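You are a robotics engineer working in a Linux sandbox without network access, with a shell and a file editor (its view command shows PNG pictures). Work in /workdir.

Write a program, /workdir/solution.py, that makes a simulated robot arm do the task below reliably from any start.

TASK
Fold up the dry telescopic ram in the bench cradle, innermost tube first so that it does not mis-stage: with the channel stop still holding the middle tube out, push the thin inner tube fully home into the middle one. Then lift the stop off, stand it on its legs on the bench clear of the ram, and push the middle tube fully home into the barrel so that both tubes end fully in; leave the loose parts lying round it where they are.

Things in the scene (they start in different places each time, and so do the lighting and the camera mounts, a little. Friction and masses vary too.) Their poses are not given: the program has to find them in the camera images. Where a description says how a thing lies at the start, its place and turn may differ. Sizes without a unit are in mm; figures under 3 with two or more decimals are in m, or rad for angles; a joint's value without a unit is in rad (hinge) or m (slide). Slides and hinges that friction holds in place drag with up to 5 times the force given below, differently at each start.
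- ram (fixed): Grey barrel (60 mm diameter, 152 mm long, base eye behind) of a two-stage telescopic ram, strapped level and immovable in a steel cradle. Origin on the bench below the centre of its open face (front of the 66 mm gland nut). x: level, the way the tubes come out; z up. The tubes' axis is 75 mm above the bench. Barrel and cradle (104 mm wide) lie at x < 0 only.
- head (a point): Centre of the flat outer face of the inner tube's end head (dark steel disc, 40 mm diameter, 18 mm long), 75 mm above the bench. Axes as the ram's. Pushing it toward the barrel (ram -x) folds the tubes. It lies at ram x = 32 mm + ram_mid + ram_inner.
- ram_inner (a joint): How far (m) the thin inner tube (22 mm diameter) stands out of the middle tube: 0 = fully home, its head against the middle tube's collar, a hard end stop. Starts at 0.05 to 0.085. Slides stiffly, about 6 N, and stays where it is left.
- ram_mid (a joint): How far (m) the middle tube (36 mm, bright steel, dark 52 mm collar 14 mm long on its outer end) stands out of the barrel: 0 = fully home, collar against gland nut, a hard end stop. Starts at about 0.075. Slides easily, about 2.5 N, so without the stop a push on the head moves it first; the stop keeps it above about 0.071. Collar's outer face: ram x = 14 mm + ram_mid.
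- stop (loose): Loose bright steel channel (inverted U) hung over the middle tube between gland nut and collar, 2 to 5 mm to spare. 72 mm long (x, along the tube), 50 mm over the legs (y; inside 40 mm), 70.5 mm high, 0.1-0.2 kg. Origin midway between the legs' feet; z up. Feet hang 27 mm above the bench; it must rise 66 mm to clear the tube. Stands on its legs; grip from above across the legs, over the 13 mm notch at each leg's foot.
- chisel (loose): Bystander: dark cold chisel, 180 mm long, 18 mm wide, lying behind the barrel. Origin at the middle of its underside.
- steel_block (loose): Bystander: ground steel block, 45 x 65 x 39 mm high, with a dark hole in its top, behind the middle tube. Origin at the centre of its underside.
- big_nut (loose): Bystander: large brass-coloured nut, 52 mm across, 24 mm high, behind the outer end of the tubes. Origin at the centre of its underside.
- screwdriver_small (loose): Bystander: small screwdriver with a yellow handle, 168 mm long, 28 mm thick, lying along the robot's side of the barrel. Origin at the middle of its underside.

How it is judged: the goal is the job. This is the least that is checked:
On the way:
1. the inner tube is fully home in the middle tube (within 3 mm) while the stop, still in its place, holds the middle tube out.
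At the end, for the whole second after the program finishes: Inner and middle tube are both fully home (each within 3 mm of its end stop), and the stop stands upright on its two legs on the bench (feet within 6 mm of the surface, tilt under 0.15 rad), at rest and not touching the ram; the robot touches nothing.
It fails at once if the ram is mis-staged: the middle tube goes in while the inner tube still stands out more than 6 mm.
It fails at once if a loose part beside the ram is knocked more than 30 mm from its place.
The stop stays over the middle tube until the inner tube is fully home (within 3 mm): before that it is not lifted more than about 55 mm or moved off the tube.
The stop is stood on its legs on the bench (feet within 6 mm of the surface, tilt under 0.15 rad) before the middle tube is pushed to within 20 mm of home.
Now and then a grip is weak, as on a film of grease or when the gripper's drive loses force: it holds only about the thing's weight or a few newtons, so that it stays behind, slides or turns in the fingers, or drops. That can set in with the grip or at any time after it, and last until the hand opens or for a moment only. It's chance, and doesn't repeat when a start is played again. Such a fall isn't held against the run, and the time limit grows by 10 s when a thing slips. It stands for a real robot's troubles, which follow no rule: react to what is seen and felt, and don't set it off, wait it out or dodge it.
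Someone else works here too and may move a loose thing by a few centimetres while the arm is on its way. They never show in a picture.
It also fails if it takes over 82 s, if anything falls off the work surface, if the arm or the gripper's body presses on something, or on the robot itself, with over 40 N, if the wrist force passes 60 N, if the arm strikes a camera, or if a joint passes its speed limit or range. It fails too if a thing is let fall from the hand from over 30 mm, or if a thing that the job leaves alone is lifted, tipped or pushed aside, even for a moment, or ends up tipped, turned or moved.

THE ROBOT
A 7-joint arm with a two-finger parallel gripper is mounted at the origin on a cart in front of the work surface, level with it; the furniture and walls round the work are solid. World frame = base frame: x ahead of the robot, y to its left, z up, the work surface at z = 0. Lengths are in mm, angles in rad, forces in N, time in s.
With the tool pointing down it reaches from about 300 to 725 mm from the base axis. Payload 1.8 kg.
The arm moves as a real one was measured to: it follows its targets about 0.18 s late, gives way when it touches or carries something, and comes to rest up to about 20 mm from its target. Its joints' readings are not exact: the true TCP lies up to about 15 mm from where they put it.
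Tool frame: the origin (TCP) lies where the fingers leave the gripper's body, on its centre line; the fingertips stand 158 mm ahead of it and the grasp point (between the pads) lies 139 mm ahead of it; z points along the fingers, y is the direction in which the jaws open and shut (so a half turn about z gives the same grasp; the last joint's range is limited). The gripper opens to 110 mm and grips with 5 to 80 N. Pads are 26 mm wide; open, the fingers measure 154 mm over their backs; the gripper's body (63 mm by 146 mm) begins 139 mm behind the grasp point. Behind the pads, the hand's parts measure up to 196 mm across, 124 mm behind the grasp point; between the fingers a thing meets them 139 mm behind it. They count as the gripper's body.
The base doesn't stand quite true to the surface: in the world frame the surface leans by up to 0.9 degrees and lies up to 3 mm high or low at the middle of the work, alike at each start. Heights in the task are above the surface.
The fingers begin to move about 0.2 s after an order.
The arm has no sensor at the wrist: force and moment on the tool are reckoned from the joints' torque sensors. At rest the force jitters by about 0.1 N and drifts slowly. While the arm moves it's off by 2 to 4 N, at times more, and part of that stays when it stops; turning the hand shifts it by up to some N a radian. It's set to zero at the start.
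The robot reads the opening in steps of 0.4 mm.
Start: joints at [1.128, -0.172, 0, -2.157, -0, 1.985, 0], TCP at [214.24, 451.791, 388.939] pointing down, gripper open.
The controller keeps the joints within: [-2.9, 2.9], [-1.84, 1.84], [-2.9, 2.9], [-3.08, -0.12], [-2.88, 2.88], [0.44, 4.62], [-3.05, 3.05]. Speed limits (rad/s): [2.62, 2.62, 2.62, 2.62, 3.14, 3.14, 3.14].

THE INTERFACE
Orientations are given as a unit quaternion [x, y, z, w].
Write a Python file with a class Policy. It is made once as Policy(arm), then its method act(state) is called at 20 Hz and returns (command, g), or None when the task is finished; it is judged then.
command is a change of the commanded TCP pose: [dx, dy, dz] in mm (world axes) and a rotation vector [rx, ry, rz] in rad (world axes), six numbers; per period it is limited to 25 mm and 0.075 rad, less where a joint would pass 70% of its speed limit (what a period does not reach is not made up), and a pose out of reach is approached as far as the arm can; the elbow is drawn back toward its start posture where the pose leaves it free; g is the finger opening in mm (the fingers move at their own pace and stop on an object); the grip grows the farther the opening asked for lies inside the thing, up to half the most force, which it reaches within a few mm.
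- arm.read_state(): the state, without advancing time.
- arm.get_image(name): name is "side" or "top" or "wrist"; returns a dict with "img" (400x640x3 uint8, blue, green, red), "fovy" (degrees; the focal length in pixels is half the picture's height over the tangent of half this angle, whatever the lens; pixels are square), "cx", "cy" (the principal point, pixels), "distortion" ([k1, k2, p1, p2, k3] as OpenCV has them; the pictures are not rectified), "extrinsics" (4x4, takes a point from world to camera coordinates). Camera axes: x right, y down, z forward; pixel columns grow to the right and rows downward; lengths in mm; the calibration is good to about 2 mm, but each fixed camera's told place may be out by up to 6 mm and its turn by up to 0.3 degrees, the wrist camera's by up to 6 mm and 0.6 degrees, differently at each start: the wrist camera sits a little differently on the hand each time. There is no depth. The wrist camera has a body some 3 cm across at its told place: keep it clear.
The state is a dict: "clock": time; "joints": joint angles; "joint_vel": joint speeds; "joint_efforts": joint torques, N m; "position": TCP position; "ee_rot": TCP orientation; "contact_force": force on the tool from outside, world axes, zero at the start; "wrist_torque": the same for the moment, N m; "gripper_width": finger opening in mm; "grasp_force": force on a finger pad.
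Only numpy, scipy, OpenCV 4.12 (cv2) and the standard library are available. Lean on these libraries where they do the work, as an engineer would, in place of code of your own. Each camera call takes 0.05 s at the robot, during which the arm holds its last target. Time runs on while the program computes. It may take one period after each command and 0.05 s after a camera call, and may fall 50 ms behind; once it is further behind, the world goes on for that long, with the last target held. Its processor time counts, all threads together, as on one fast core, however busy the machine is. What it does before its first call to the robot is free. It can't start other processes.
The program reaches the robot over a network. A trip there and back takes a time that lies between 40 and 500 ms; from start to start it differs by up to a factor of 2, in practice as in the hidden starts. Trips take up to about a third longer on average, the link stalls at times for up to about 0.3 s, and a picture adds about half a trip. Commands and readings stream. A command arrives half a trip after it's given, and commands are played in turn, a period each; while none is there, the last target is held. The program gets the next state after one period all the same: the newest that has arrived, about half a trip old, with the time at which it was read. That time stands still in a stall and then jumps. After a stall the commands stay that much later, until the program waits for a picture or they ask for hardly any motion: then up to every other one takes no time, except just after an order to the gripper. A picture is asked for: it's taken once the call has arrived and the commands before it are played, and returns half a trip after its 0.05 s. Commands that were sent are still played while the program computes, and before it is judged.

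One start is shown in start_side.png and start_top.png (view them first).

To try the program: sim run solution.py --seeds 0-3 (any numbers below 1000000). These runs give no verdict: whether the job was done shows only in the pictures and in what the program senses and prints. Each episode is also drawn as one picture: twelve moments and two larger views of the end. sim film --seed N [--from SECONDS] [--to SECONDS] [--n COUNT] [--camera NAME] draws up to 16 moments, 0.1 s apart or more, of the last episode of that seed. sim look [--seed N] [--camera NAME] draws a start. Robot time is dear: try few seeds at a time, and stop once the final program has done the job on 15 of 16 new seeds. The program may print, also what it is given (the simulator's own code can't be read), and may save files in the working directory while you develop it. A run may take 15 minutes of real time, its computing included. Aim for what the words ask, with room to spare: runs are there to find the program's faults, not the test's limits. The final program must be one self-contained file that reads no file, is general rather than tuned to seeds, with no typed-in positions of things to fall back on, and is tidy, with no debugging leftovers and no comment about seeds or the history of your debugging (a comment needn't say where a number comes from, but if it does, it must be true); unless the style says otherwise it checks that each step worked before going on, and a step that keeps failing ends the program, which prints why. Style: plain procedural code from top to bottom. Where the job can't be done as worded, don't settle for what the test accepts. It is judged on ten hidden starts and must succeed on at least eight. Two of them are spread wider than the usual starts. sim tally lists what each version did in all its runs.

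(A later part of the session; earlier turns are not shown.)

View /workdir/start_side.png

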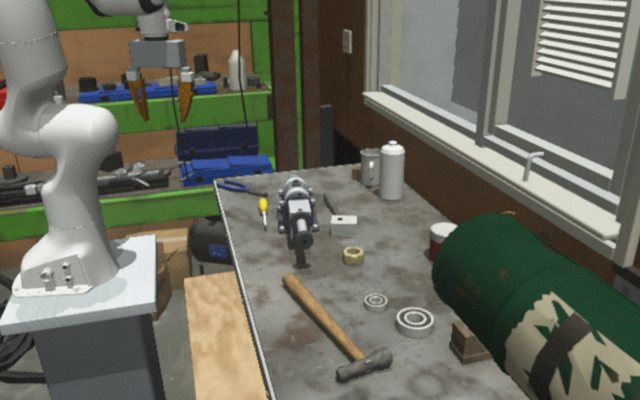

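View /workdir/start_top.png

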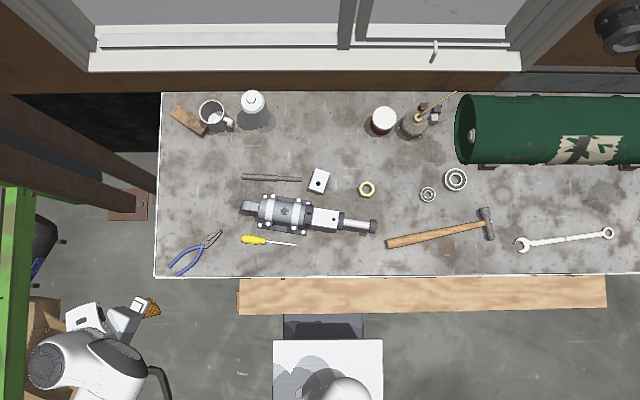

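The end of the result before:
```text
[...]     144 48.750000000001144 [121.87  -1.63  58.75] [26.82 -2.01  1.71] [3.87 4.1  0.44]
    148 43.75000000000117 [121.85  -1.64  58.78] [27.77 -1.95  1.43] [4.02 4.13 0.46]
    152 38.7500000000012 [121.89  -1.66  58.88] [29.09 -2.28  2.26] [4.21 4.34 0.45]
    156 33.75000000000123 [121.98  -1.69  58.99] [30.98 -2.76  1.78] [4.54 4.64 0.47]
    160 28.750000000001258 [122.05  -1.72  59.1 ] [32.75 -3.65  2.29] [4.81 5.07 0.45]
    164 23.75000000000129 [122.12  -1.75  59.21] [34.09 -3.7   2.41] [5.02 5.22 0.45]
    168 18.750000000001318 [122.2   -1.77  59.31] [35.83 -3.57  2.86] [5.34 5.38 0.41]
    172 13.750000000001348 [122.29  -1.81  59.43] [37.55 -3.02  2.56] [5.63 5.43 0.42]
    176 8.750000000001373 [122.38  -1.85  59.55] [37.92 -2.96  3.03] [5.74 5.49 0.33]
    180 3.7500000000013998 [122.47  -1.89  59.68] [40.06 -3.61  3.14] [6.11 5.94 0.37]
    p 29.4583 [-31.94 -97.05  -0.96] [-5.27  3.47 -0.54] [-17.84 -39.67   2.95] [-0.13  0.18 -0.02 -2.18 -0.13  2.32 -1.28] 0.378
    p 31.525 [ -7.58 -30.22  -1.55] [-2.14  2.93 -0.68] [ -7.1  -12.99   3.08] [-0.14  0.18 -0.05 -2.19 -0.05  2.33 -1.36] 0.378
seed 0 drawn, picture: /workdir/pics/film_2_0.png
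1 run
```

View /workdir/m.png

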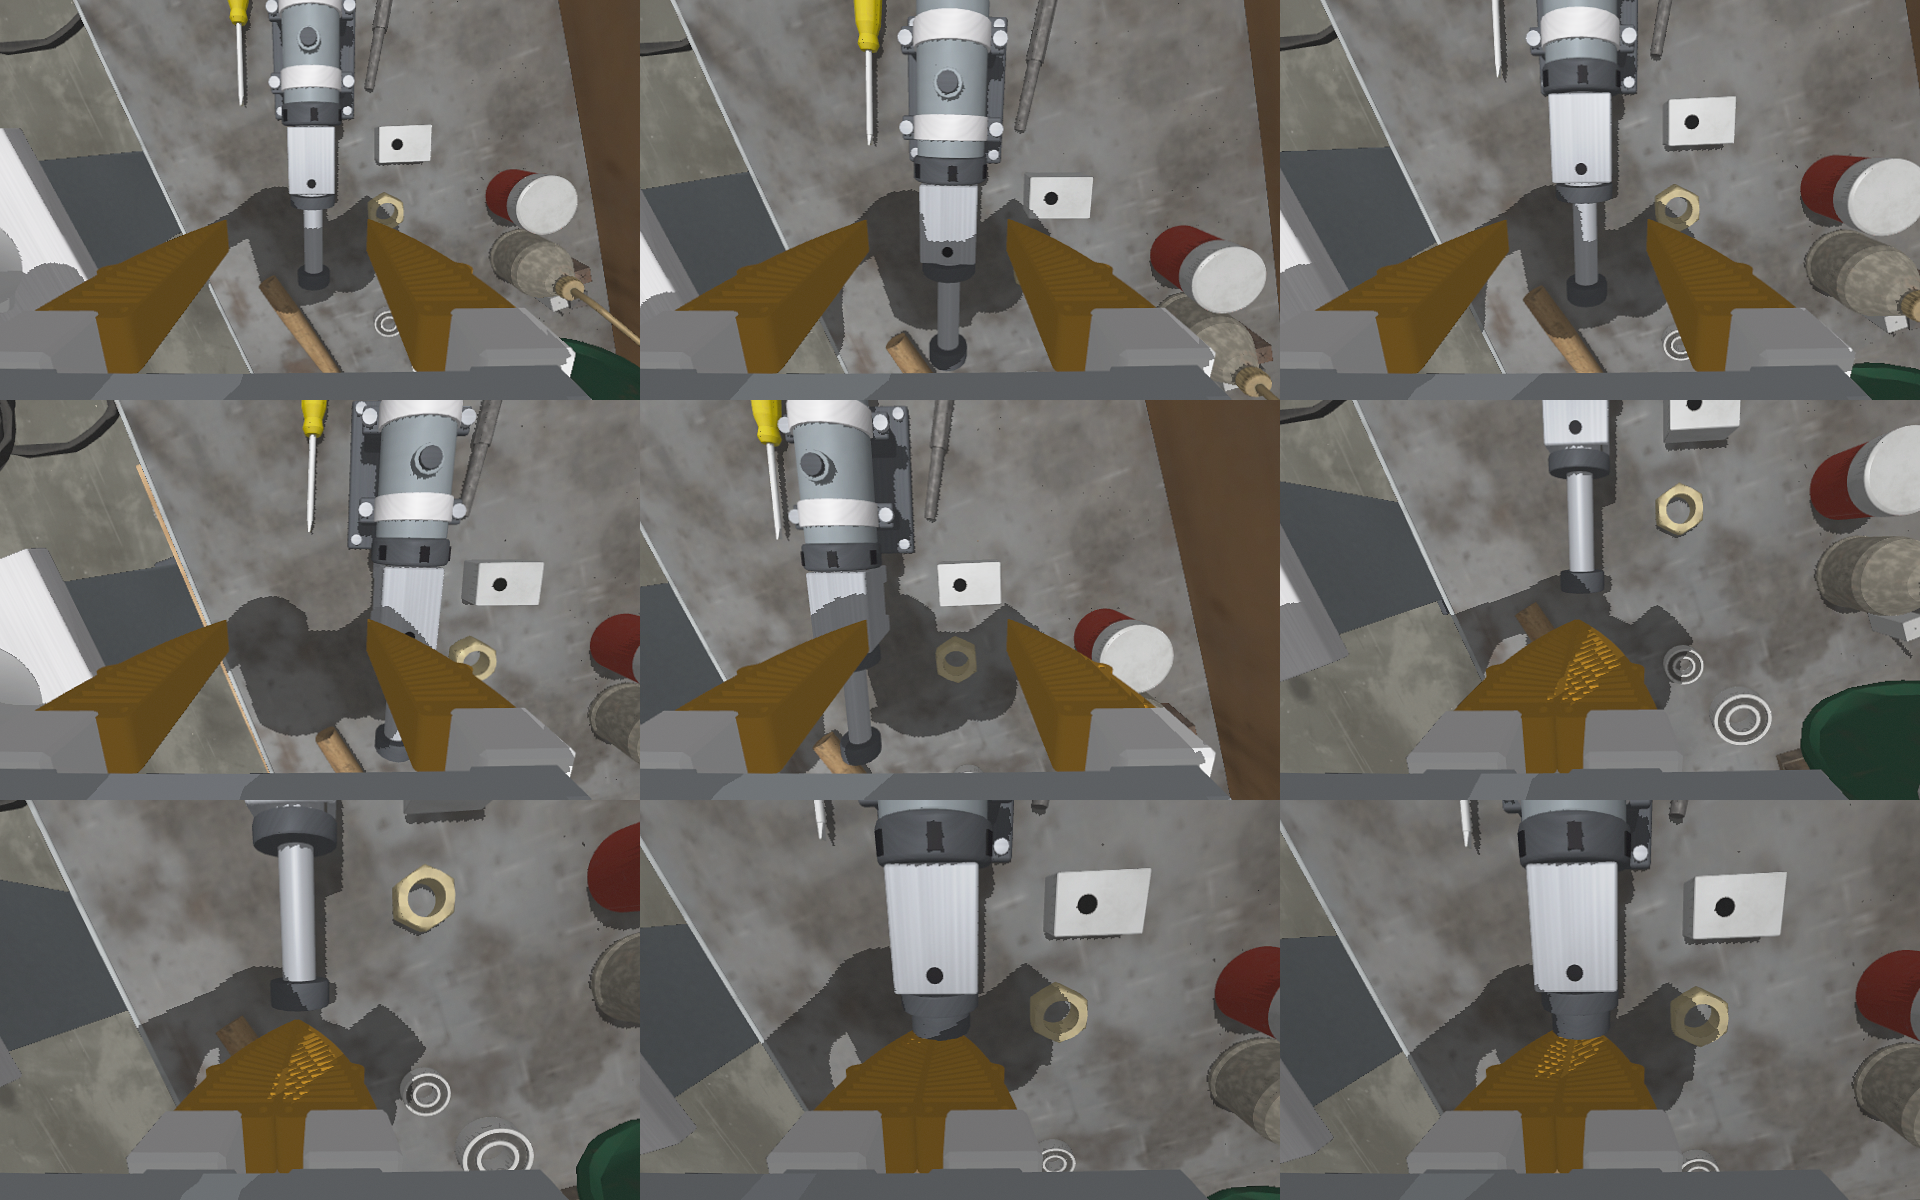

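```bash
cd /workdir; python3 -c "
import pickle,cv2,numpy as np
L,I=pickle.load(open('d/p1.pk','rb'))
z=lambda i,c,x,y,w=160,h=260,f=3.5:cv2.resize(I[i][0][c]['img'][y:y+h,x:x+w],None,fx=f,fy=f,interpolation=cv2.INTER_CUBIC)
cv2.imwrite('m.png',np.vstack([np.hstack([z(2,'wrist',220,30),z(4,'wrist',330,30),z(8,'wrist',220,0)]),np.hstack([z(7,'side',250,130,h=160),z(8,'side',250,130,h=160),z(8,'top',270,140,h=160)])]))"
```

View /workdir/m.png

View /workdir/pics/film_2_0.png

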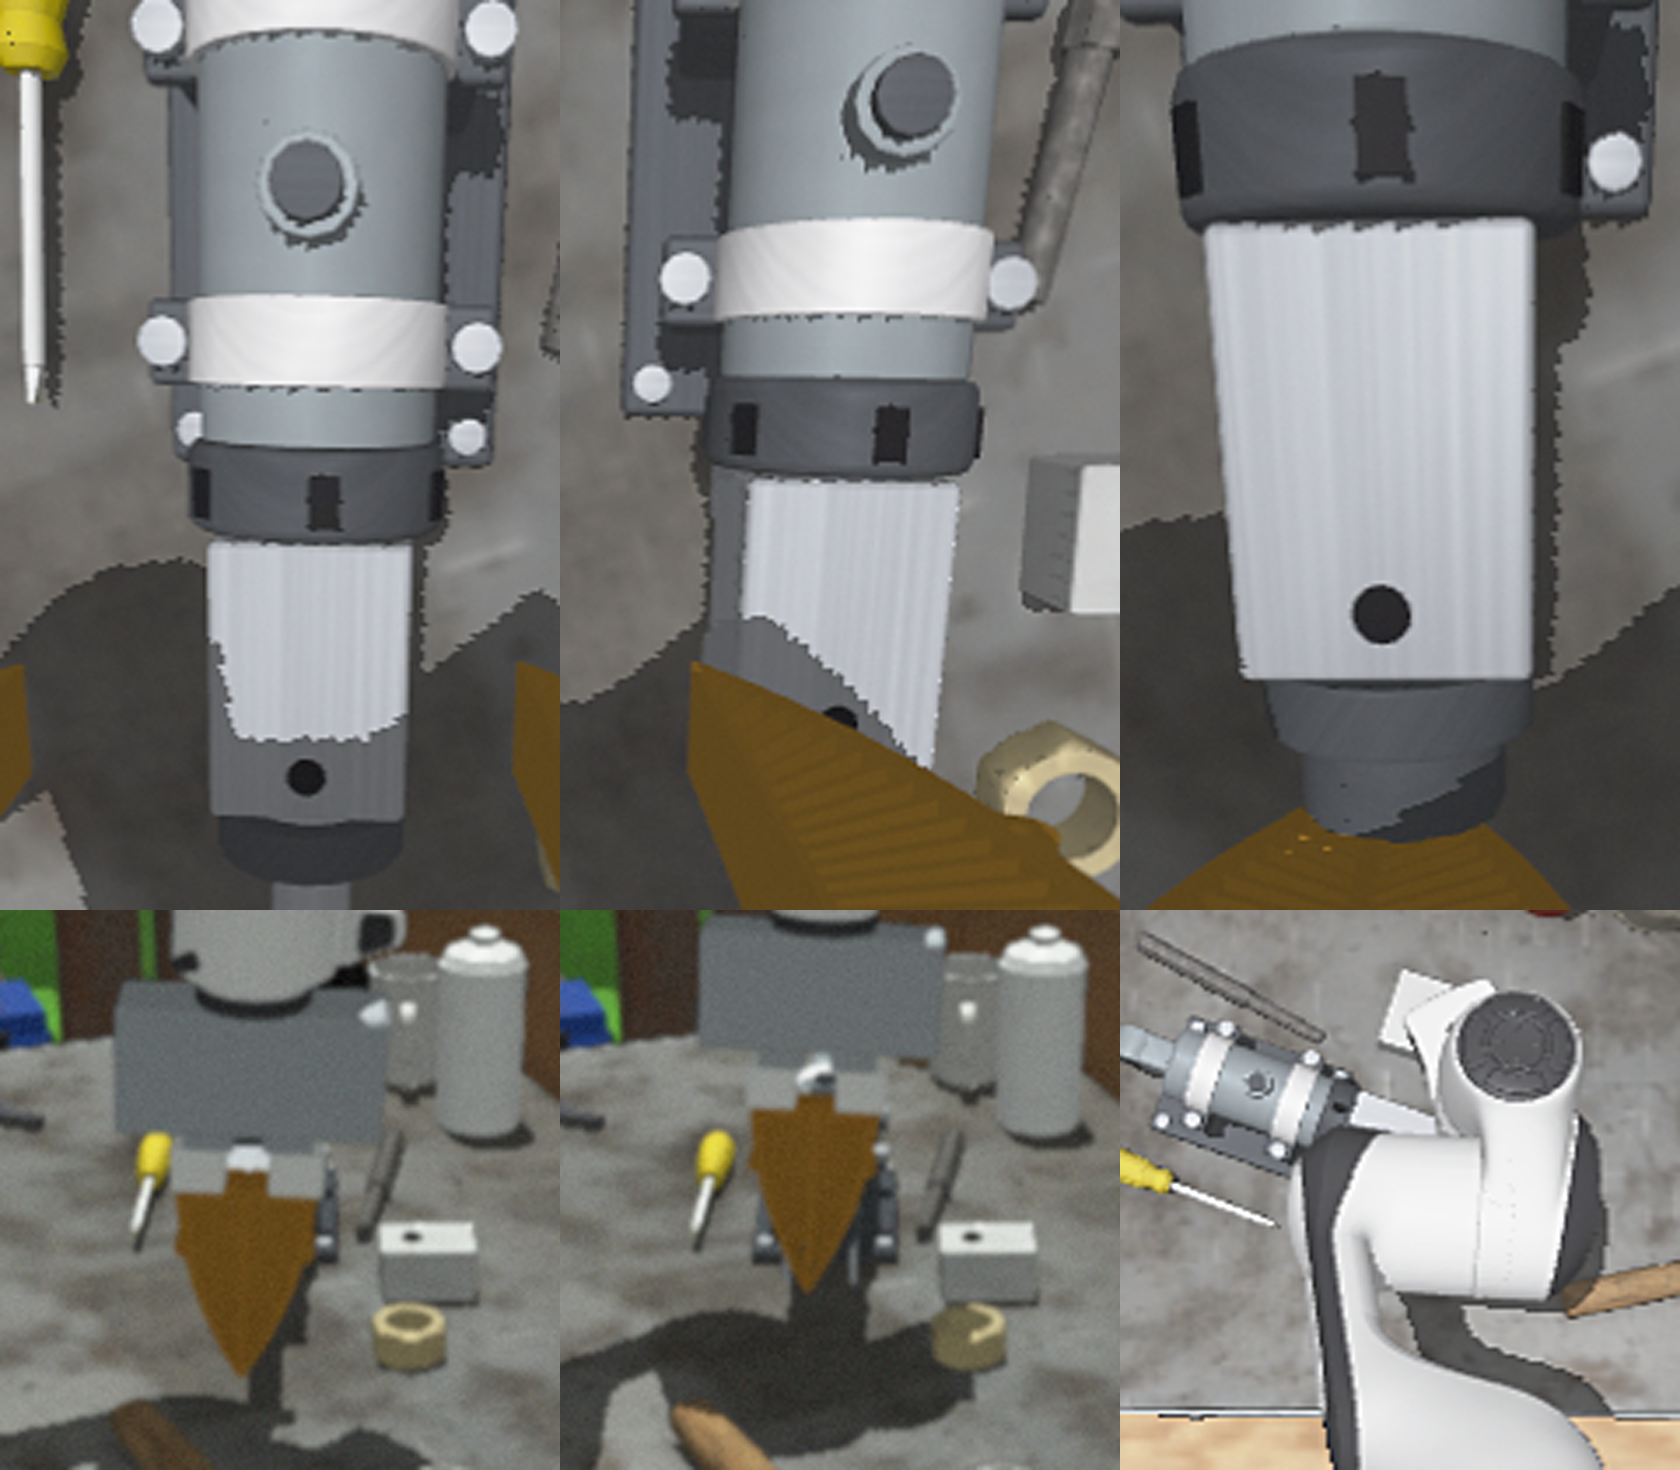

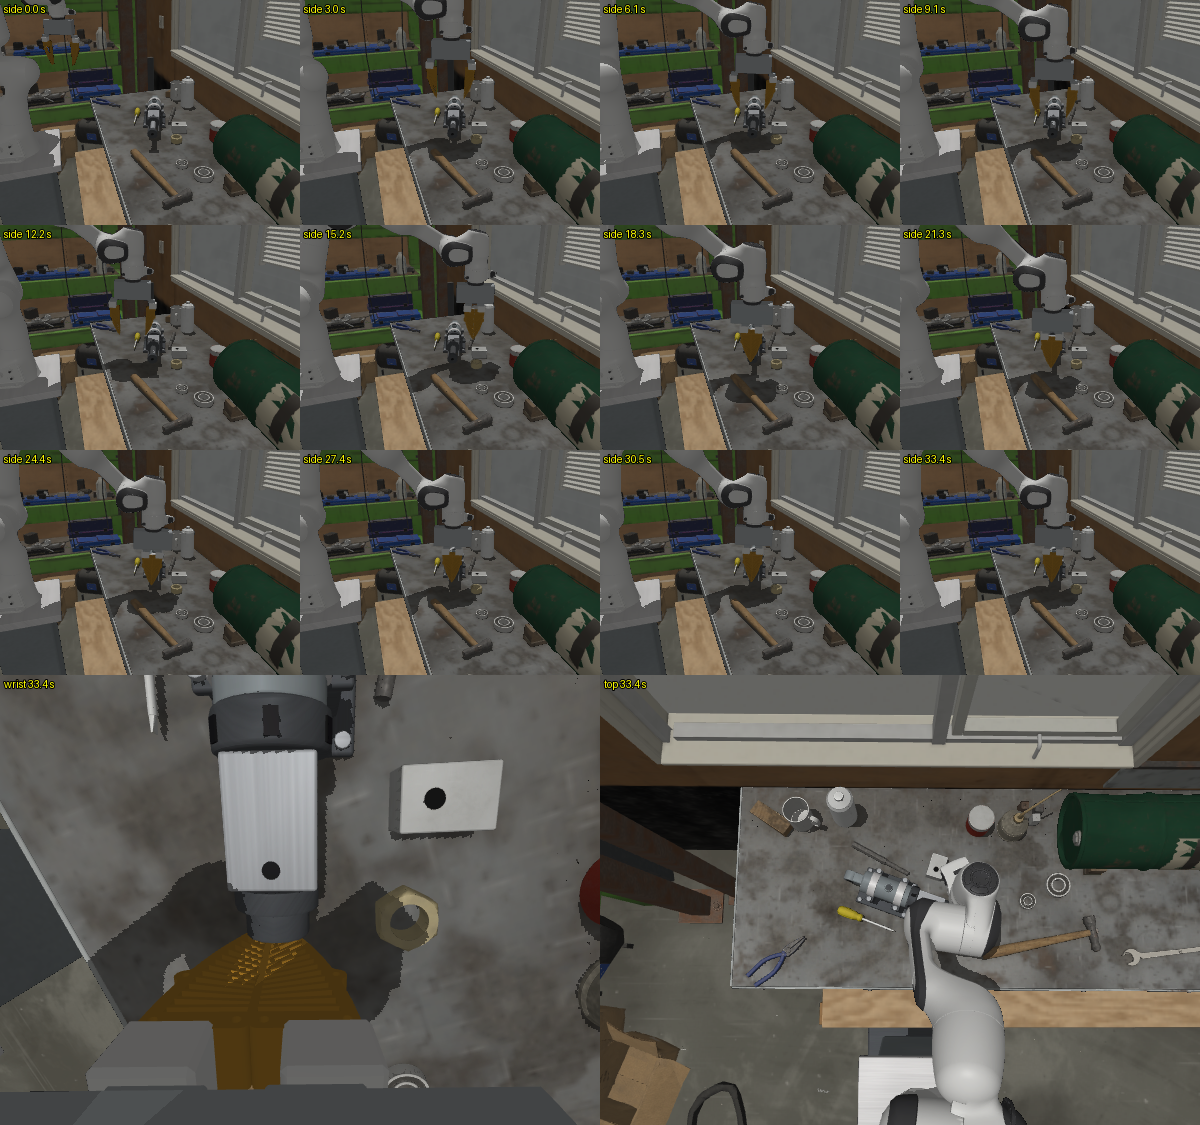

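```bash
cd /workdir; cat > a1.py <<'E'
import pickle,numpy as np,cv2
from scipy.spatial.transform import Rotation as R
from scipy.optimize import least_squares
np.set_printoptions(precision=2,suppress=True,linewidth=150)
L,I=pickle.load(open('d/p1.pk','rb'))
def K(c):
    f=200/np.tan(np.radians(c['fovy'])/2);return np.array([[f,0,c['cx']],[0,f,c['cy']],[0,0,1]])
def proj(c,P):
    E=c['extrinsics'];return cv2.projectPoints(P.reshape(-1,3)@E[:3,:3].T+E[:3,3],np.zeros(3),np.zeros(3),K(c),c['distortion'])[0].reshape(*P.shape[:-1],2)
a=np.radians(-109.5);ex=np.array([np.cos(a),np.sin(a),0]);ez=np.array([0,0,1.]);ey=np.cross(ez,ex);o=np.array([570,6,0.]);B=np.array([ex,ey,ez])
def cen(v,u,s=1):
    g=cv2.cvtColor(I[v][0]['wrist']['img'],6).astype(float)*s;u=np.array(u,float)
    for k in range(3):
        x,y=np.round(u).astype(int);r=7 if v<7 else 11;w=g[y-r:y+r+1,x-r:x+r+1];m=(w>(w[r,r]+np.percentile(w,25))/2).astype('u1')
        n,l,st,c=cv2.connectedComponentsWithStats(m,connectivity=4);u=c[l[r,r]]+[x-r,y-r]
    return u
F={'boltL':{1:(274,81),2:(266,127),3:(253,37),4:(366,109),5:(154,114)},'boltR':{1:(348,81),2:(356,128),3:(349,35),4:(459,110),5:(245,114)},
'bolt2L':{2:(265,37),4:(370,15)},'bolt2R':{2:(360,37),4:(468,17)},'baseR':{1:(348,111),2:(353,154),3:(349,82),5:(264,144),8:(361,46)},
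'hole':{1:(311,183),2:(307,252),3:(301,168),6:(295,26)},'bhole':{1:(397,144),2:(411,198),3:(411,121),4:(500,184),5:(319,184),8:(447,104)}}
for n,d in F.items():
    U={v:cen(v,u,-1 if 'hole' in n else 1) for v,u in d.items()}
    r=least_squares(lambda p:np.concatenate([proj(I[v][0]['wrist'],o+p@B)-u for v,u in U.items()]),[0,0,80.])
    print(n,r.x,r.fun)
for v in range(3):
    st=I[v][1];T=np.eye(4);T[:3,:3]=R.from_quat(st['ee_rot']).as_matrix();T[:3,3]=st['position']
    c=I[v][0]['wrist'];print((np.linalg.inv(T)@np.linalg.inv(c['extrinsics']))[:3,3], proj(c,np.array([[x,y,158] for x in(13,-13) for y in(-55,55)])@T[:3,:3].T+T[:3,3]).ravel())
out=[]
for v,z in[(2,107),(2,97.5),(3,97.5),(0,100)]:
    c=I[v][0]['wrist' if v else 'top'];X,Y=np.meshgrid(np.arange(-220,220,.3),np.arange(60,-60,-.3))
    im=cv2.remap(c['img'],proj(c,o+np.stack([X,Y,0*X+z],-1)@B).astype('f4'),None,cv2.INTER_CUBIC)
    for x in range(-220,220,10):
        u=int((x+220)/.3);cv2.line(im,(u,190),(u,210),(0,0,255));
        if x%20==0:cv2.putText(im,str(x),(u,225),0,.4,(0,0,255))
    out.append(im)
cv2.imwrite('m.png',np.vstack(out))
E
python3 a1.py
```

View /workdir/m.png

```text
boltL [-35.49 -34.96  76.41] [-0.28 -1.55  0.08 -0.15  0.91 -0.41 -0.67  1.39 -0.17  0.44]
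boltR [-34.61  45.41  80.37] [-0.03 -1.45 -0.37  0.65  0.95 -0.72 -0.82  1.99  0.12 -0.74]
bolt2L [-109.81  -34.31   77.8 ] [-0.14 -0.55  0.13  0.55]
bolt2R [-109.73   45.73   79.23] [-0.14 -0.6   0.14  0.59]
baseR [-8.13 48.94 26.93] [-0.02 -2.36 -0.28 -0.13  0.83 -2.4  -1.28 -1.44  0.47  4.06]
hole [ 73.53   3.74 102.57] [-0.69 -0.62 -1.09  0.01  0.    0.65  1.39 -0.2 ]
bhole [ 33.21 108.76  49.36] [-0.03 -2.73 -0.43 -0.68  0.97 -2.1   0.18  0.43 -0.5  -2.01 -0.22  4.56]
[ 77.1   20.01 -62.62] [224.91 213.05 365.71 212.8  227.48 244.18 364.59 243.98]
[ 77.12  20.   -62.51] [224.9  213.05 365.76 212.87 227.46 244.2  364.63 244.06]
[ 77.19  19.94 -62.63] [224.9  212.85 365.68 212.64 227.46 243.98 364.55 243.8 ]
```

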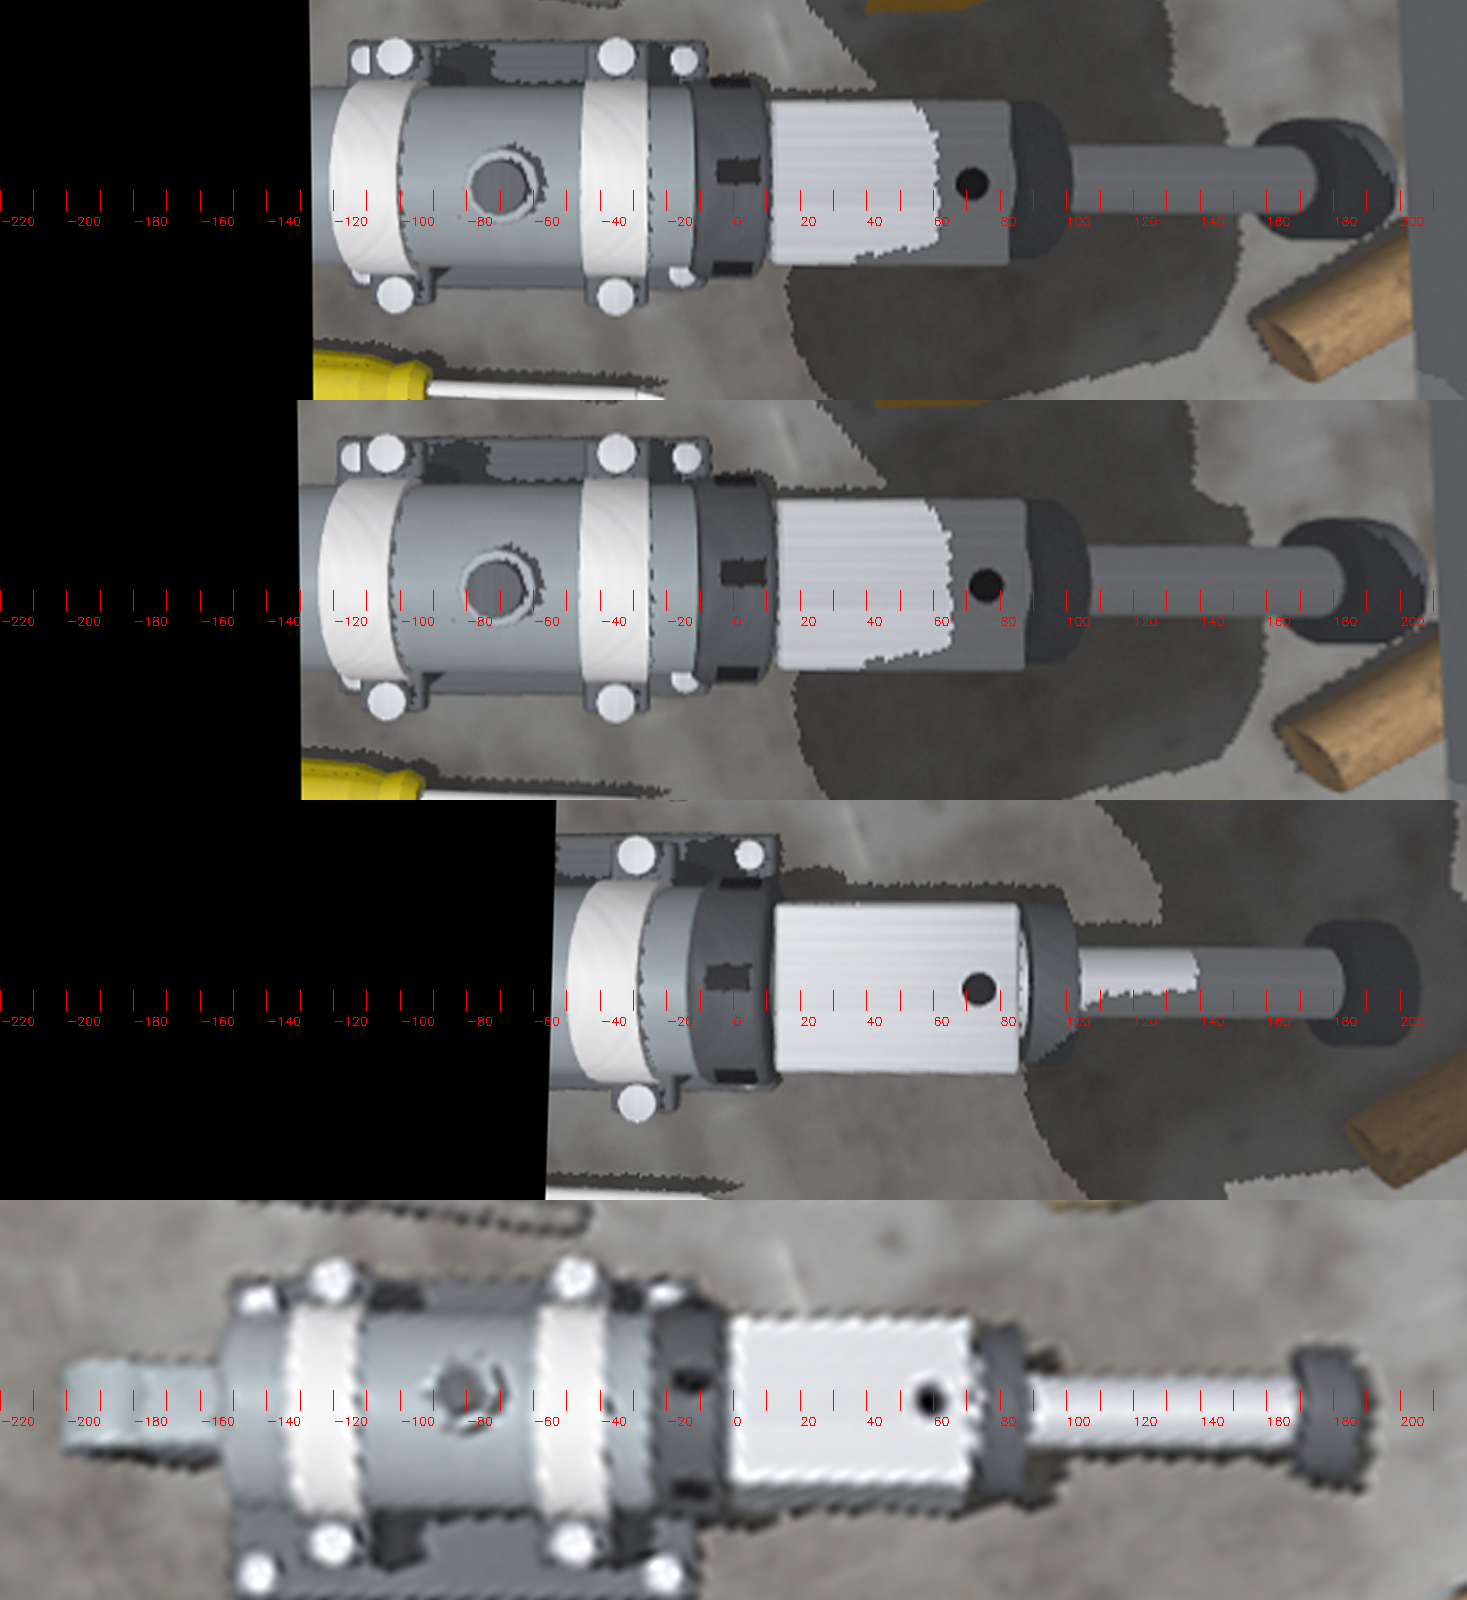

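```bash
cd /workdir; cat > part1.py <<'E'
"""Fold up the telescopic ram: inner tube home, stop onto the bench, middle tube home.

Lengths are in mm and poses are 4x4 matrices.  The top camera finds the ram roughly; the wrist
camera, calibrated on the fingertips, then fits edge models of the ram and the stop.  The tubes are
pushed with the side of the shut fingers until their end stops are felt.  Every routine that moves
the arm is a generator that yields one command per period; do_job() is the sequence.
"""
from itertools import product
from types import SimpleNamespace

import cv2
import numpy as np
from scipy.optimize import least_squares
from scipy.spatial.transform import Rotation

PERIOD = 0.05
UP = np.array([0.0, 0.0, 1.0])

FINGER_LENGTH = 158.0       # TCP to fingertips
PAD_HALF_WIDTH = 13.0
FULL_OPENING = 110.0

AXIS_HEIGHT = 75.0          # of the tubes
HEAD_HOME = 32.0            # ram x of the head's face with both tubes in
STOP_LENGTH, STOP_WIDTH, STOP_HEIGHT, STOP_WALL = 72.0, 50.0, 70.5, 5.0
STOP_HANG = 27.0            # height of the stop's feet while it hangs on the tube
STOP_CENTRE = np.array([0.0, 0.0, STOP_HEIGHT / 2])
STOP_CORNERS = np.array(list(product((-STOP_LENGTH / 2, STOP_LENGTH / 2),
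                                     (-STOP_WIDTH / 2, STOP_WIDTH / 2), (0.0, STOP_HEIGHT))))


class GiveUp(Exception):
    """A step kept failing; the message says why."""


# ---------------------------------------------------------------- geometry

def pose_of(position=(0, 0, 0), rotvec=(0, 0, 0)):
    pose = np.eye(4)
    pose[:3, :3] = Rotation.from_rotvec(rotvec).as_matrix()
    pose[:3, 3] = position
    return pose


def apply(pose, points):
    return np.asarray(points, float) @ pose[:3, :3].T + pose[:3, 3]


def unit(vector):
    return vector / np.maximum(np.linalg.norm(vector, axis=-1, keepdims=True), 1e-9)


def offset_poses(pose, offsets):
    """The pose moved by each row [x, y, z, rotation vector] of offsets, in its own axes."""
    offsets = np.atleast_2d(offsets)
    moves = np.tile(np.eye(4), (len(offsets), 1, 1))
    moves[:, :3, :3] = Rotation.from_rotvec(offsets[:, 3:]).as_matrix()
    moves[:, :3, 3] = offsets[:, :3]
    return pose @ moves


def offset_grid(x=(0,), y=(0,), z=(0,), rx=(0,), ry=(0,), rz=(0,)):
    return np.stack(np.meshgrid(x, y, z, rx, ry, rz), -1).reshape(-1, 6).astype(float)


def span(half, step):
    return np.arange(-half, half + step / 2, step)


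# ---------------------------------------------------------------- edge models
# An edge model is an array with rows [point, tangent, polar].  Where polar is 1, the brighter side
# lies to the left of the tangent as the camera sees it; where it is 0, either side may be brighter.

def polyline(corners, spacing=5.0, polar=1):
    rows = []
    corners = np.asarray(corners, float)
    for start, end in zip(corners[:-1], corners[1:]):
        count = max(1, round(np.linalg.norm(end - start) / spacing))
        for share in (np.arange(count) + 0.5) / count:
            rows.append([*(start + share * (end - start)), *unit(end - start), polar])
    return np.array(rows)


def disc_edges(x, y, z, radius, bright):
    angle = np.linspace(0, 2 * np.pi, 13) * (1 if bright else -1)
    return polyline(np.c_[x + radius * np.cos(angle), y + radius * np.sin(angle), np.full(13, z)])


def ring_edges(x, radius, bright_outward):
    """The top of a ring round the ram's axis; bright_outward if the +x side is the brighter."""
    angle = np.linspace(0.9, -0.9, 11) * (1 if bright_outward else -1)
    return polyline(np.c_[np.full(11, x), radius * np.sin(angle), AXIS_HEIGHT + radius * np.cos(angle)], 9)


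def flank_edges(x0, x1, radius, bright):
    """The two outlines of a cylinder on the ram's axis, seen from above."""
    side = radius if bright else -radius
    return np.vstack([polyline([[x0, -side, AXIS_HEIGHT], [x1, -side, AXIS_HEIGHT]], 4),
                      polyline([[x1, side, AXIS_HEIGHT], [x0, side, AXIS_HEIGHT]], 4)])


STRAPS_X = (-47.0, -122.0)
NUT_LENGTH = 22.0
CRADLE_EDGES = np.vstack(
    [ring_edges(x - 10, 32, True) for x in STRAPS_X]
    + [ring_edges(x + 10, 32, False) for x in STRAPS_X]
    + [disc_edges(x, y, 77, 5.7, True) for x in STRAPS_X for y in (-40, 40)]
    + [ring_edges(-NUT_LENGTH, 33, False)])
RAM_EDGES = np.vstack([CRADLE_EDGES, flank_edges(98, 138, 11, True)])
HEAD_EDGES = np.vstack([ring_edges(0, 20, True), flank_edges(-17, -1, 20, False), ring_edges(-18, 11, False)])


def stop_faces():
    """The stop's outer faces as (outward normal, corners anticlockwise seen from outside)."""
    a, b, h, t = STOP_LENGTH / 2, STOP_WIDTH / 2, STOP_HEIGHT, STOP_WALL
    leg = [(-a, 0), (a, 0), (a, h), (-a, h)]
    end = [(-b, 0), (t - b, 0), (t - b, h - t), (b - t, h - t), (b - t, 0), (b, 0), (b, h), (-b, h)]
    faces = [((0, 0, 1), [(-a, -b, h), (a, -b, h), (a, b, h), (-a, b, h)])]
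    for s in (1, -1):
        faces.append(((0, -s, 0), [(s * x, -s * b, z) for x, z in leg]))
        faces.append(((s, 0, 0), [(s * a, s * y, z) for y, z in end]))
        faces.append(((0, 0, -1), [(s * a, s * b, 0), (s * a, s * (b - t), 0),
                                   (-s * a, s * (b - t), 0), (-s * a, s * b, 0)]))
    faces = [(np.array(normal, float), polyline(corners + corners[:1], 6)) for normal, corners in faces]
    return faces + [(UP, disc_edges(25, 0, h, 4.6, False))]


STOP_FACES = stop_faces()


def stop_edges(view, pose):
    """The outlines of the stop's faces that the camera sees; those facing up are the brighter."""
    eye = apply(np.linalg.inv(pose), view.eye)
    parts = []
    for normal, edges in STOP_FACES:
        if unit(eye - edges[:, :3].mean(0)) @ normal > 0.35:
            parts.append(np.c_[edges[:, :6], np.full(len(edges), pose[2, :3] @ normal > 0.7)])
    return np.vstack(parts)


# ---------------------------------------------------------------- pictures and model fitting

def make_view(shot):
    image = shot["img"]
    view = SimpleNamespace(image=image, focal=image.shape[0] / 2 / np.tan(np.radians(shot["fovy"]) / 2),
                           centre=np.array([shot["cx"], shot["cy"]]), distortion=shot["distortion"],
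                           clear=np.ones(image.shape[:2], np.uint8))
    view.shade = np.log(cv2.cvtColor(image, cv2.COLOR_BGR2GRAY).astype(np.float32) + 10)
    place_camera(view, np.array(shot["extrinsics"], float))
    return view


def place_camera(view, extrinsics):
    view.extrinsics = extrinsics
    view.eye = np.linalg.inv(extrinsics)[:3, 3]


def project(view, points):
    """Pixels of an array of world points of any shape."""
    local = apply(view.extrinsics, points)
    x, y = local[..., 0] / local[..., 2], local[..., 1] / local[..., 2]
    k1, k2, p1, p2, k3 = view.distortion
    r2 = x * x + y * y
    radial = 1 + r2 * (k1 + r2 * (k2 + r2 * k3))
    return view.centre + view.focal * np.stack([x * radial + 2 * p1 * x * y + p2 * (r2 + 2 * x * x),
                                                y * radial + 2 * p2 * x * y + p1 * (r2 + 2 * y * y)], -1)


def sample(image, pixels):
    return cv2.remap(image, pixels.astype(np.float32), None, cv2.INTER_LINEAR)


def rectify(view, image, frame, xs, ys, height):
    """The image on the plane z = height of a frame; columns follow xs and rows follow ys."""
    x, y = np.meshgrid(xs, ys)
    return sample(image, project(view, apply(frame, np.dstack([x, y, np.full(x.shape, height)]))))


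def gradient(view, blur):
    """The shade's gradient, scaled so that a sharp step of size 1 peaks at about 1."""
    smooth = cv2.GaussianBlur(view.shade, (0, 0), blur)
    slope = np.dstack([cv2.Sobel(smooth, cv2.CV_32F, 1, 0), cv2.Sobel(smooth, cv2.CV_32F, 0, 1)])
    return slope * (view.clear[..., None] * np.float32(np.hypot(blur, 0.8) * 2.5 / 8))


def project_edges(view, edges, poses):
    """For each pose, the pixels of the edge points and their normals toward the brighter side."""
    turns = poses[:, :3, :3].transpose(0, 2, 1)
    points = edges[:, :3] @ turns + poses[:, None, :3, 3]
    pixels = project(view, points)
    along = unit(project(view, points + edges[:, 3:6] @ turns) - pixels)
    return pixels, np.stack([along[..., 1], -along[..., 0]], -1)


def edge_strength(slope, pixels, normals, polar):
    """Up to 1 where the picture has a clear edge of the expected direction."""
    found = sample(slope, pixels)
    across = (found * normals).sum(-1)
    aligned = across ** 2 / ((found ** 2).sum(-1) + 1e-6)
    return np.tanh(np.where(polar > 0, across, abs(across)) / 0.25) * aligned


def edge_scores(view, edges, poses, blur):
    slope = gradient(view, blur)
    return np.concatenate([edge_strength(slope, *project_edges(view, edges, batch), edges[:, 6]).mean(1)
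                           for batch in np.array_split(poses, len(poses) // 500 + 1)])


def best_pose(view, edges, pose, offsets, blur):
    poses = offset_poses(pose, offsets)
    return poses[edge_scores(view, edges, poses, blur).argmax()]


def refine(view, edges, pose, free, reaches=(5, 3, 2)):
    """Fit the freedoms `free` (indices of offset_poses' columns) to the nearest edges in the picture.

    Returns the pose and the share of the visible edge points that found an edge.
    """
    slope = gradient(view, 0.8)
    basis = np.diag([1, 1, 1, 0.02, 0.02, 0.02])[list(free)]
    for reach in reaches:
        pixels, normals = (part[0] for part in project_edges(view, edges, pose[None]))
        shifts = span(reach, 0.25)
        probes = pixels[:, None] + shifts[:, None] * normals[:, None]
        across = (sample(slope, probes) * normals[:, None]).sum(-1)
        across = np.where(edges[:, 6:] > 0, across, abs(across))
        best = (across * (1 - 0.5 * (shifts / reach) ** 2)).argmax(1)
        targets = probes[np.arange(len(edges)), best]
        strength = edge_strength(slope, targets[None], normals[None], edges[:, 6])[0].clip(0)

        def misfit(change):
            now = project(view, apply(offset_poses(pose, change @ basis)[0], edges[:, :3]))
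            return np.r_[((now - targets) * normals).sum(1) * strength, 0.1 * change]

        fit = least_squares(misfit, np.zeros(len(basis)), loss="soft_l1", f_scale=0.5, max_nfev=8, ftol=1e-3)
        pose = offset_poses(pose, fit.x @ basis)[0]
    visible = sample(view.clear, pixels[None])[0] > 0
    matched = (strength > 0.35) & (abs(fit.fun[:len(edges)]) < 1.2 * strength)
    return pose, (matched & visible).sum() / max(visible.sum(), 0.5 * len(edges))


# ---------------------------------------------------------------- finding things

def find_ram_from_top(view):
    """Match a drawing of the ram's light and dark bands at every turn, then fit its edges."""
    cell, half = 3.0, 50
    xs, ys = np.arange(250, 850, cell), np.arange(-450, 450, cell)
    plan = rectify(view, view.shade, np.eye(4), xs, ys, AXIS_HEIGHT + 22)
    bands = [(-150, 0, 30, 0.1), (-NUT_LENGTH, 0, 33, -0.5), (1, 73, 25, 0.6), (75, 89, 26, -0.5),
             (89, 139, 11, 0.5)] + [(x - 10, x + 10, 36, 0.6) for x in STRAPS_X]
    drawing = np.zeros((2 * half + 1, 2 * half + 1), np.float32)
    ticks = span(half * cell, cell)
    for x0, x1, radius, shade in bands:
        drawing[np.ix_(abs(ticks) <= radius, (ticks >= x0) & (ticks <= x1))] = shade
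    best = (-np.inf,)
    for degrees in range(0, 360, 4):
        turned = cv2.warpAffine(drawing, cv2.getRotationMatrix2D((half, half), -degrees, 1), drawing.shape)
        inside = cv2.dilate((turned != 0).astype(np.uint8), np.ones((7, 7), np.uint8)) > 0
        turned[inside] -= turned[inside].mean()
        _, score, _, (column, row) = cv2.minMaxLoc(cv2.filter2D(plan, -1, turned))
        best = max(best, (score, xs[column], ys[row], np.radians(degrees)))
    ram = pose_of((best[1], best[2], 0), UP * best[3])
    ram = best_pose(view, RAM_EDGES, ram, offset_grid(x=span(6, 2), y=span(6, 2), rz=span(0.06, 0.02)), 0.8)
    return refine(view, RAM_EDGES, ram, (0, 1, 5), (2, 1.5))


def find_ram_from_wrist(view, guess, edges):
    ram = best_pose(view, edges, guess, offset_grid(x=span(32, 4), y=span(32, 4), z=span(15, 15),
                                                    rz=span(0.03, 0.03)), 2.0)
    return refine(view, edges, ram, (0, 1, 2, 5), (5, 3, 2, 2))


def head_scores(view, ram, candidates):
    """How well the head's face matches the picture at each candidate ram x."""
    return edge_scores(view, HEAD_EDGES, offset_poses(ram, offset_grid(x=candidates)), 1.0)


def calibrate_wrist(view, tool, opening):
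    """The shift, in camera axes, that makes the fingers appear where they really are."""
    w, y, z = PAD_HALF_WIDTH, opening / 2, FINGER_LENGTH
    edges = np.vstack([polyline([(w - 2, y, z), (2 - w, y, z)], 1.5, 0), polyline([(-w, y, z - 3), (-w, y, z - 60)], 3, 0),
                       polyline([(w - 2, -y, z), (2 - w, -y, z)], 1.5, 0), polyline([(-w, -y, z - 3), (-w, -y, z - 60)], 3, 0)])
    saturation = cv2.cvtColor(view.image, cv2.COLOR_BGR2HSV)[..., 1].astype(np.float32)
    fingers = SimpleNamespace(**{**vars(view), "shade": saturation.clip(110, 200) / 90})
    seen = best_pose(fingers, edges, tool, offset_grid(x=span(10, 2), y=span(10, 2), z=span(8, 4)), 1.5)
    seen, match = refine(fingers, edges, seen, (0, 1, 2), (3, 2, 2))
    return view.extrinsics[:3, :3] @ (seen[:3, 3] - tool[:3, 3]), match


def mask_hand(view, tool, opening):
    """Blank the fingers, their holders and the gripper's body in a wrist view."""
    y, w = opening / 2, PAD_HALF_WIDTH
    finger = [(x, y + t, z) for x in (-w, w) for t, z in ((0, 159), (4, 159), (22, 90), (0, 20), (32, 20))]
    holder = list(product((-16, 16), (y + 6, y + 45), (0, 30)))
    body = list(product((0, 32), (0, 90), (-15, 0)))
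    for part, side in product((finger, holder, body), (1, -1)):
        pixels = project(view, apply(tool, np.array(part) * (1, side, 1)))
        cv2.fillConvexPoly(view.clear, cv2.convexHull(pixels.round().astype(np.int32)), 0)
    view.clear = cv2.erode(view.clear, np.ones((7, 7), np.uint8))
E
cat > t1.py <<'E'
import pickle,time
exec(open('part1.py').read())
np.set_printoptions(precision=2,suppress=True,linewidth=150)
L,I=pickle.load(open('d/p1.pk','rb'))
def tool(st):
    T=np.eye(4);T[:3,:3]=Rotation.from_quat(st['ee_rot']).as_matrix();T[:3,3]=st['position'];return T
def draw(v,items,f=2):
    im=v.image.copy();im[v.clear==0]//=2;im=cv2.resize(im,None,fx=f,fy=f,interpolation=cv2.INTER_CUBIC)
    for e,p in items:
        for u in project(v,apply(p,e[:,:3])): cv2.circle(im,tuple(((u+.5)*f-.5).round().astype(int).tolist()),1,(0,0,255),-1)
    return im
yaw=lambda p:np.degrees(np.arctan2(p[1,0],p[0,0]))
t=time.time();top=make_view(I[0][0]['top']);rt,m=find_ram_from_top(top);print(rt[:3,3],yaw(rt),m,time.time()-t)
xs=np.arange(140,240.);s=head_scores(top,rt,xs);print('head',xs[s.argmax()],s.max())
for k in range(6):
    sh,m=calibrate_wrist(make_view(I[k][0]['wrist']),tool(I[k][1]),110);print(sh,m)
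out=[draw(top,[(RAM_EDGES,rt)])]
for k in (1,2,3,4,5,8):
    v=make_view(I[k][0]['wrist']);place_camera(v,pose_of(sh)@v.extrinsics);mask_hand(v,tool(I[k][1]),I[k][1]['gripper_width'])
    t=time.time()
    if k<8:r,m=find_ram_from_wrist(v,rt,RAM_EDGES)
    else:r=r2
    if k==2:r2=r
    print(k,r[:3,3],yaw(r),m,time.time()-t)
    if k==8:xs=np.arange(90,140.)
    s=head_scores(v,r,xs);print('  head',xs[s.argmax()],s.max())
    g=r@pose_of((37,0,27));e=stop_edges(v,g);p,m=refine(v,e,g,(0,1,2,5));print('  stop',(np.linalg.inv(r)@p)[:3,3],m)
    out.append(draw(v,[(RAM_EDGES,r),(e,p),(HEAD_EDGES,r@pose_of((xs[s.argmax()],0,0)))]))
cv2.imwrite('m.png',np.vstack([np.hstack([o[:,200:1100] for o in(out[0],out[1])]),np.hstack([o[:,200:1100] for o in(out[2],out[6])])]))
E
python3 t1.py
```

View /workdir/m.png

```text
[570.99   7.64   0.  ] -109.35088231679082 1.0 0.23859572410583496
head 193.0 0.7215380373946062
[ 1.5   4.26 -2.68] 1.0
[ 1.36  4.44 -1.99] 1.0
[ 1.41  4.72 -2.1 ] 1.0
[ 1.38  4.7  -2.05] 1.0
[ 1.34  4.6  -2.07] 1.0
[ 1.38  4.54 -2.39] 1.0
1 [570.84  -3.21  -4.98] -109.83285739362051 0.92 0.05092334747314453
  head 197.0 0.8365410591466069
  stop [37.75 -0.26 33.07] 0.9423076923076923
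2 [571.05  -2.08  -3.03] -109.77973684613028 0.8559322033898306 0.04902529716491699
  head 152.0 0.06306474919704302
  stop [36.48  0.06 34.26] 0.9615384615384616
3 [570.35  -1.95  -0.96] -109.92629414676395 0.8783783783783784 0.05221390724182129
  head 195.0 0.8431151454881972
  stop [37.34  0.2  28.99] 0.9038461538461539
4 [572.9   -1.2   -3.45] -109.39397958853381 0.8181818181818182 0.047481536865234375
  head 190.0 0.1326487887233241
  stop [37.3  -0.87 29.94] 0.9473684210526315
5 [570.22  -2.27  -5.28] -109.55527091979158 0.6666666666666666 0.04842376708984375
  head 197.0 0.09067034398955576
  stop [37.24  0.21 33.31] 0.6923076923076923
8 [571.05  -2.08  -3.03] -109.77973684613028 0.6923076923076923 1.2159347534179688e-05
  head 92.0 0.26910680957690464
  stop [32.25 -0.47 31.57] 1.0
```

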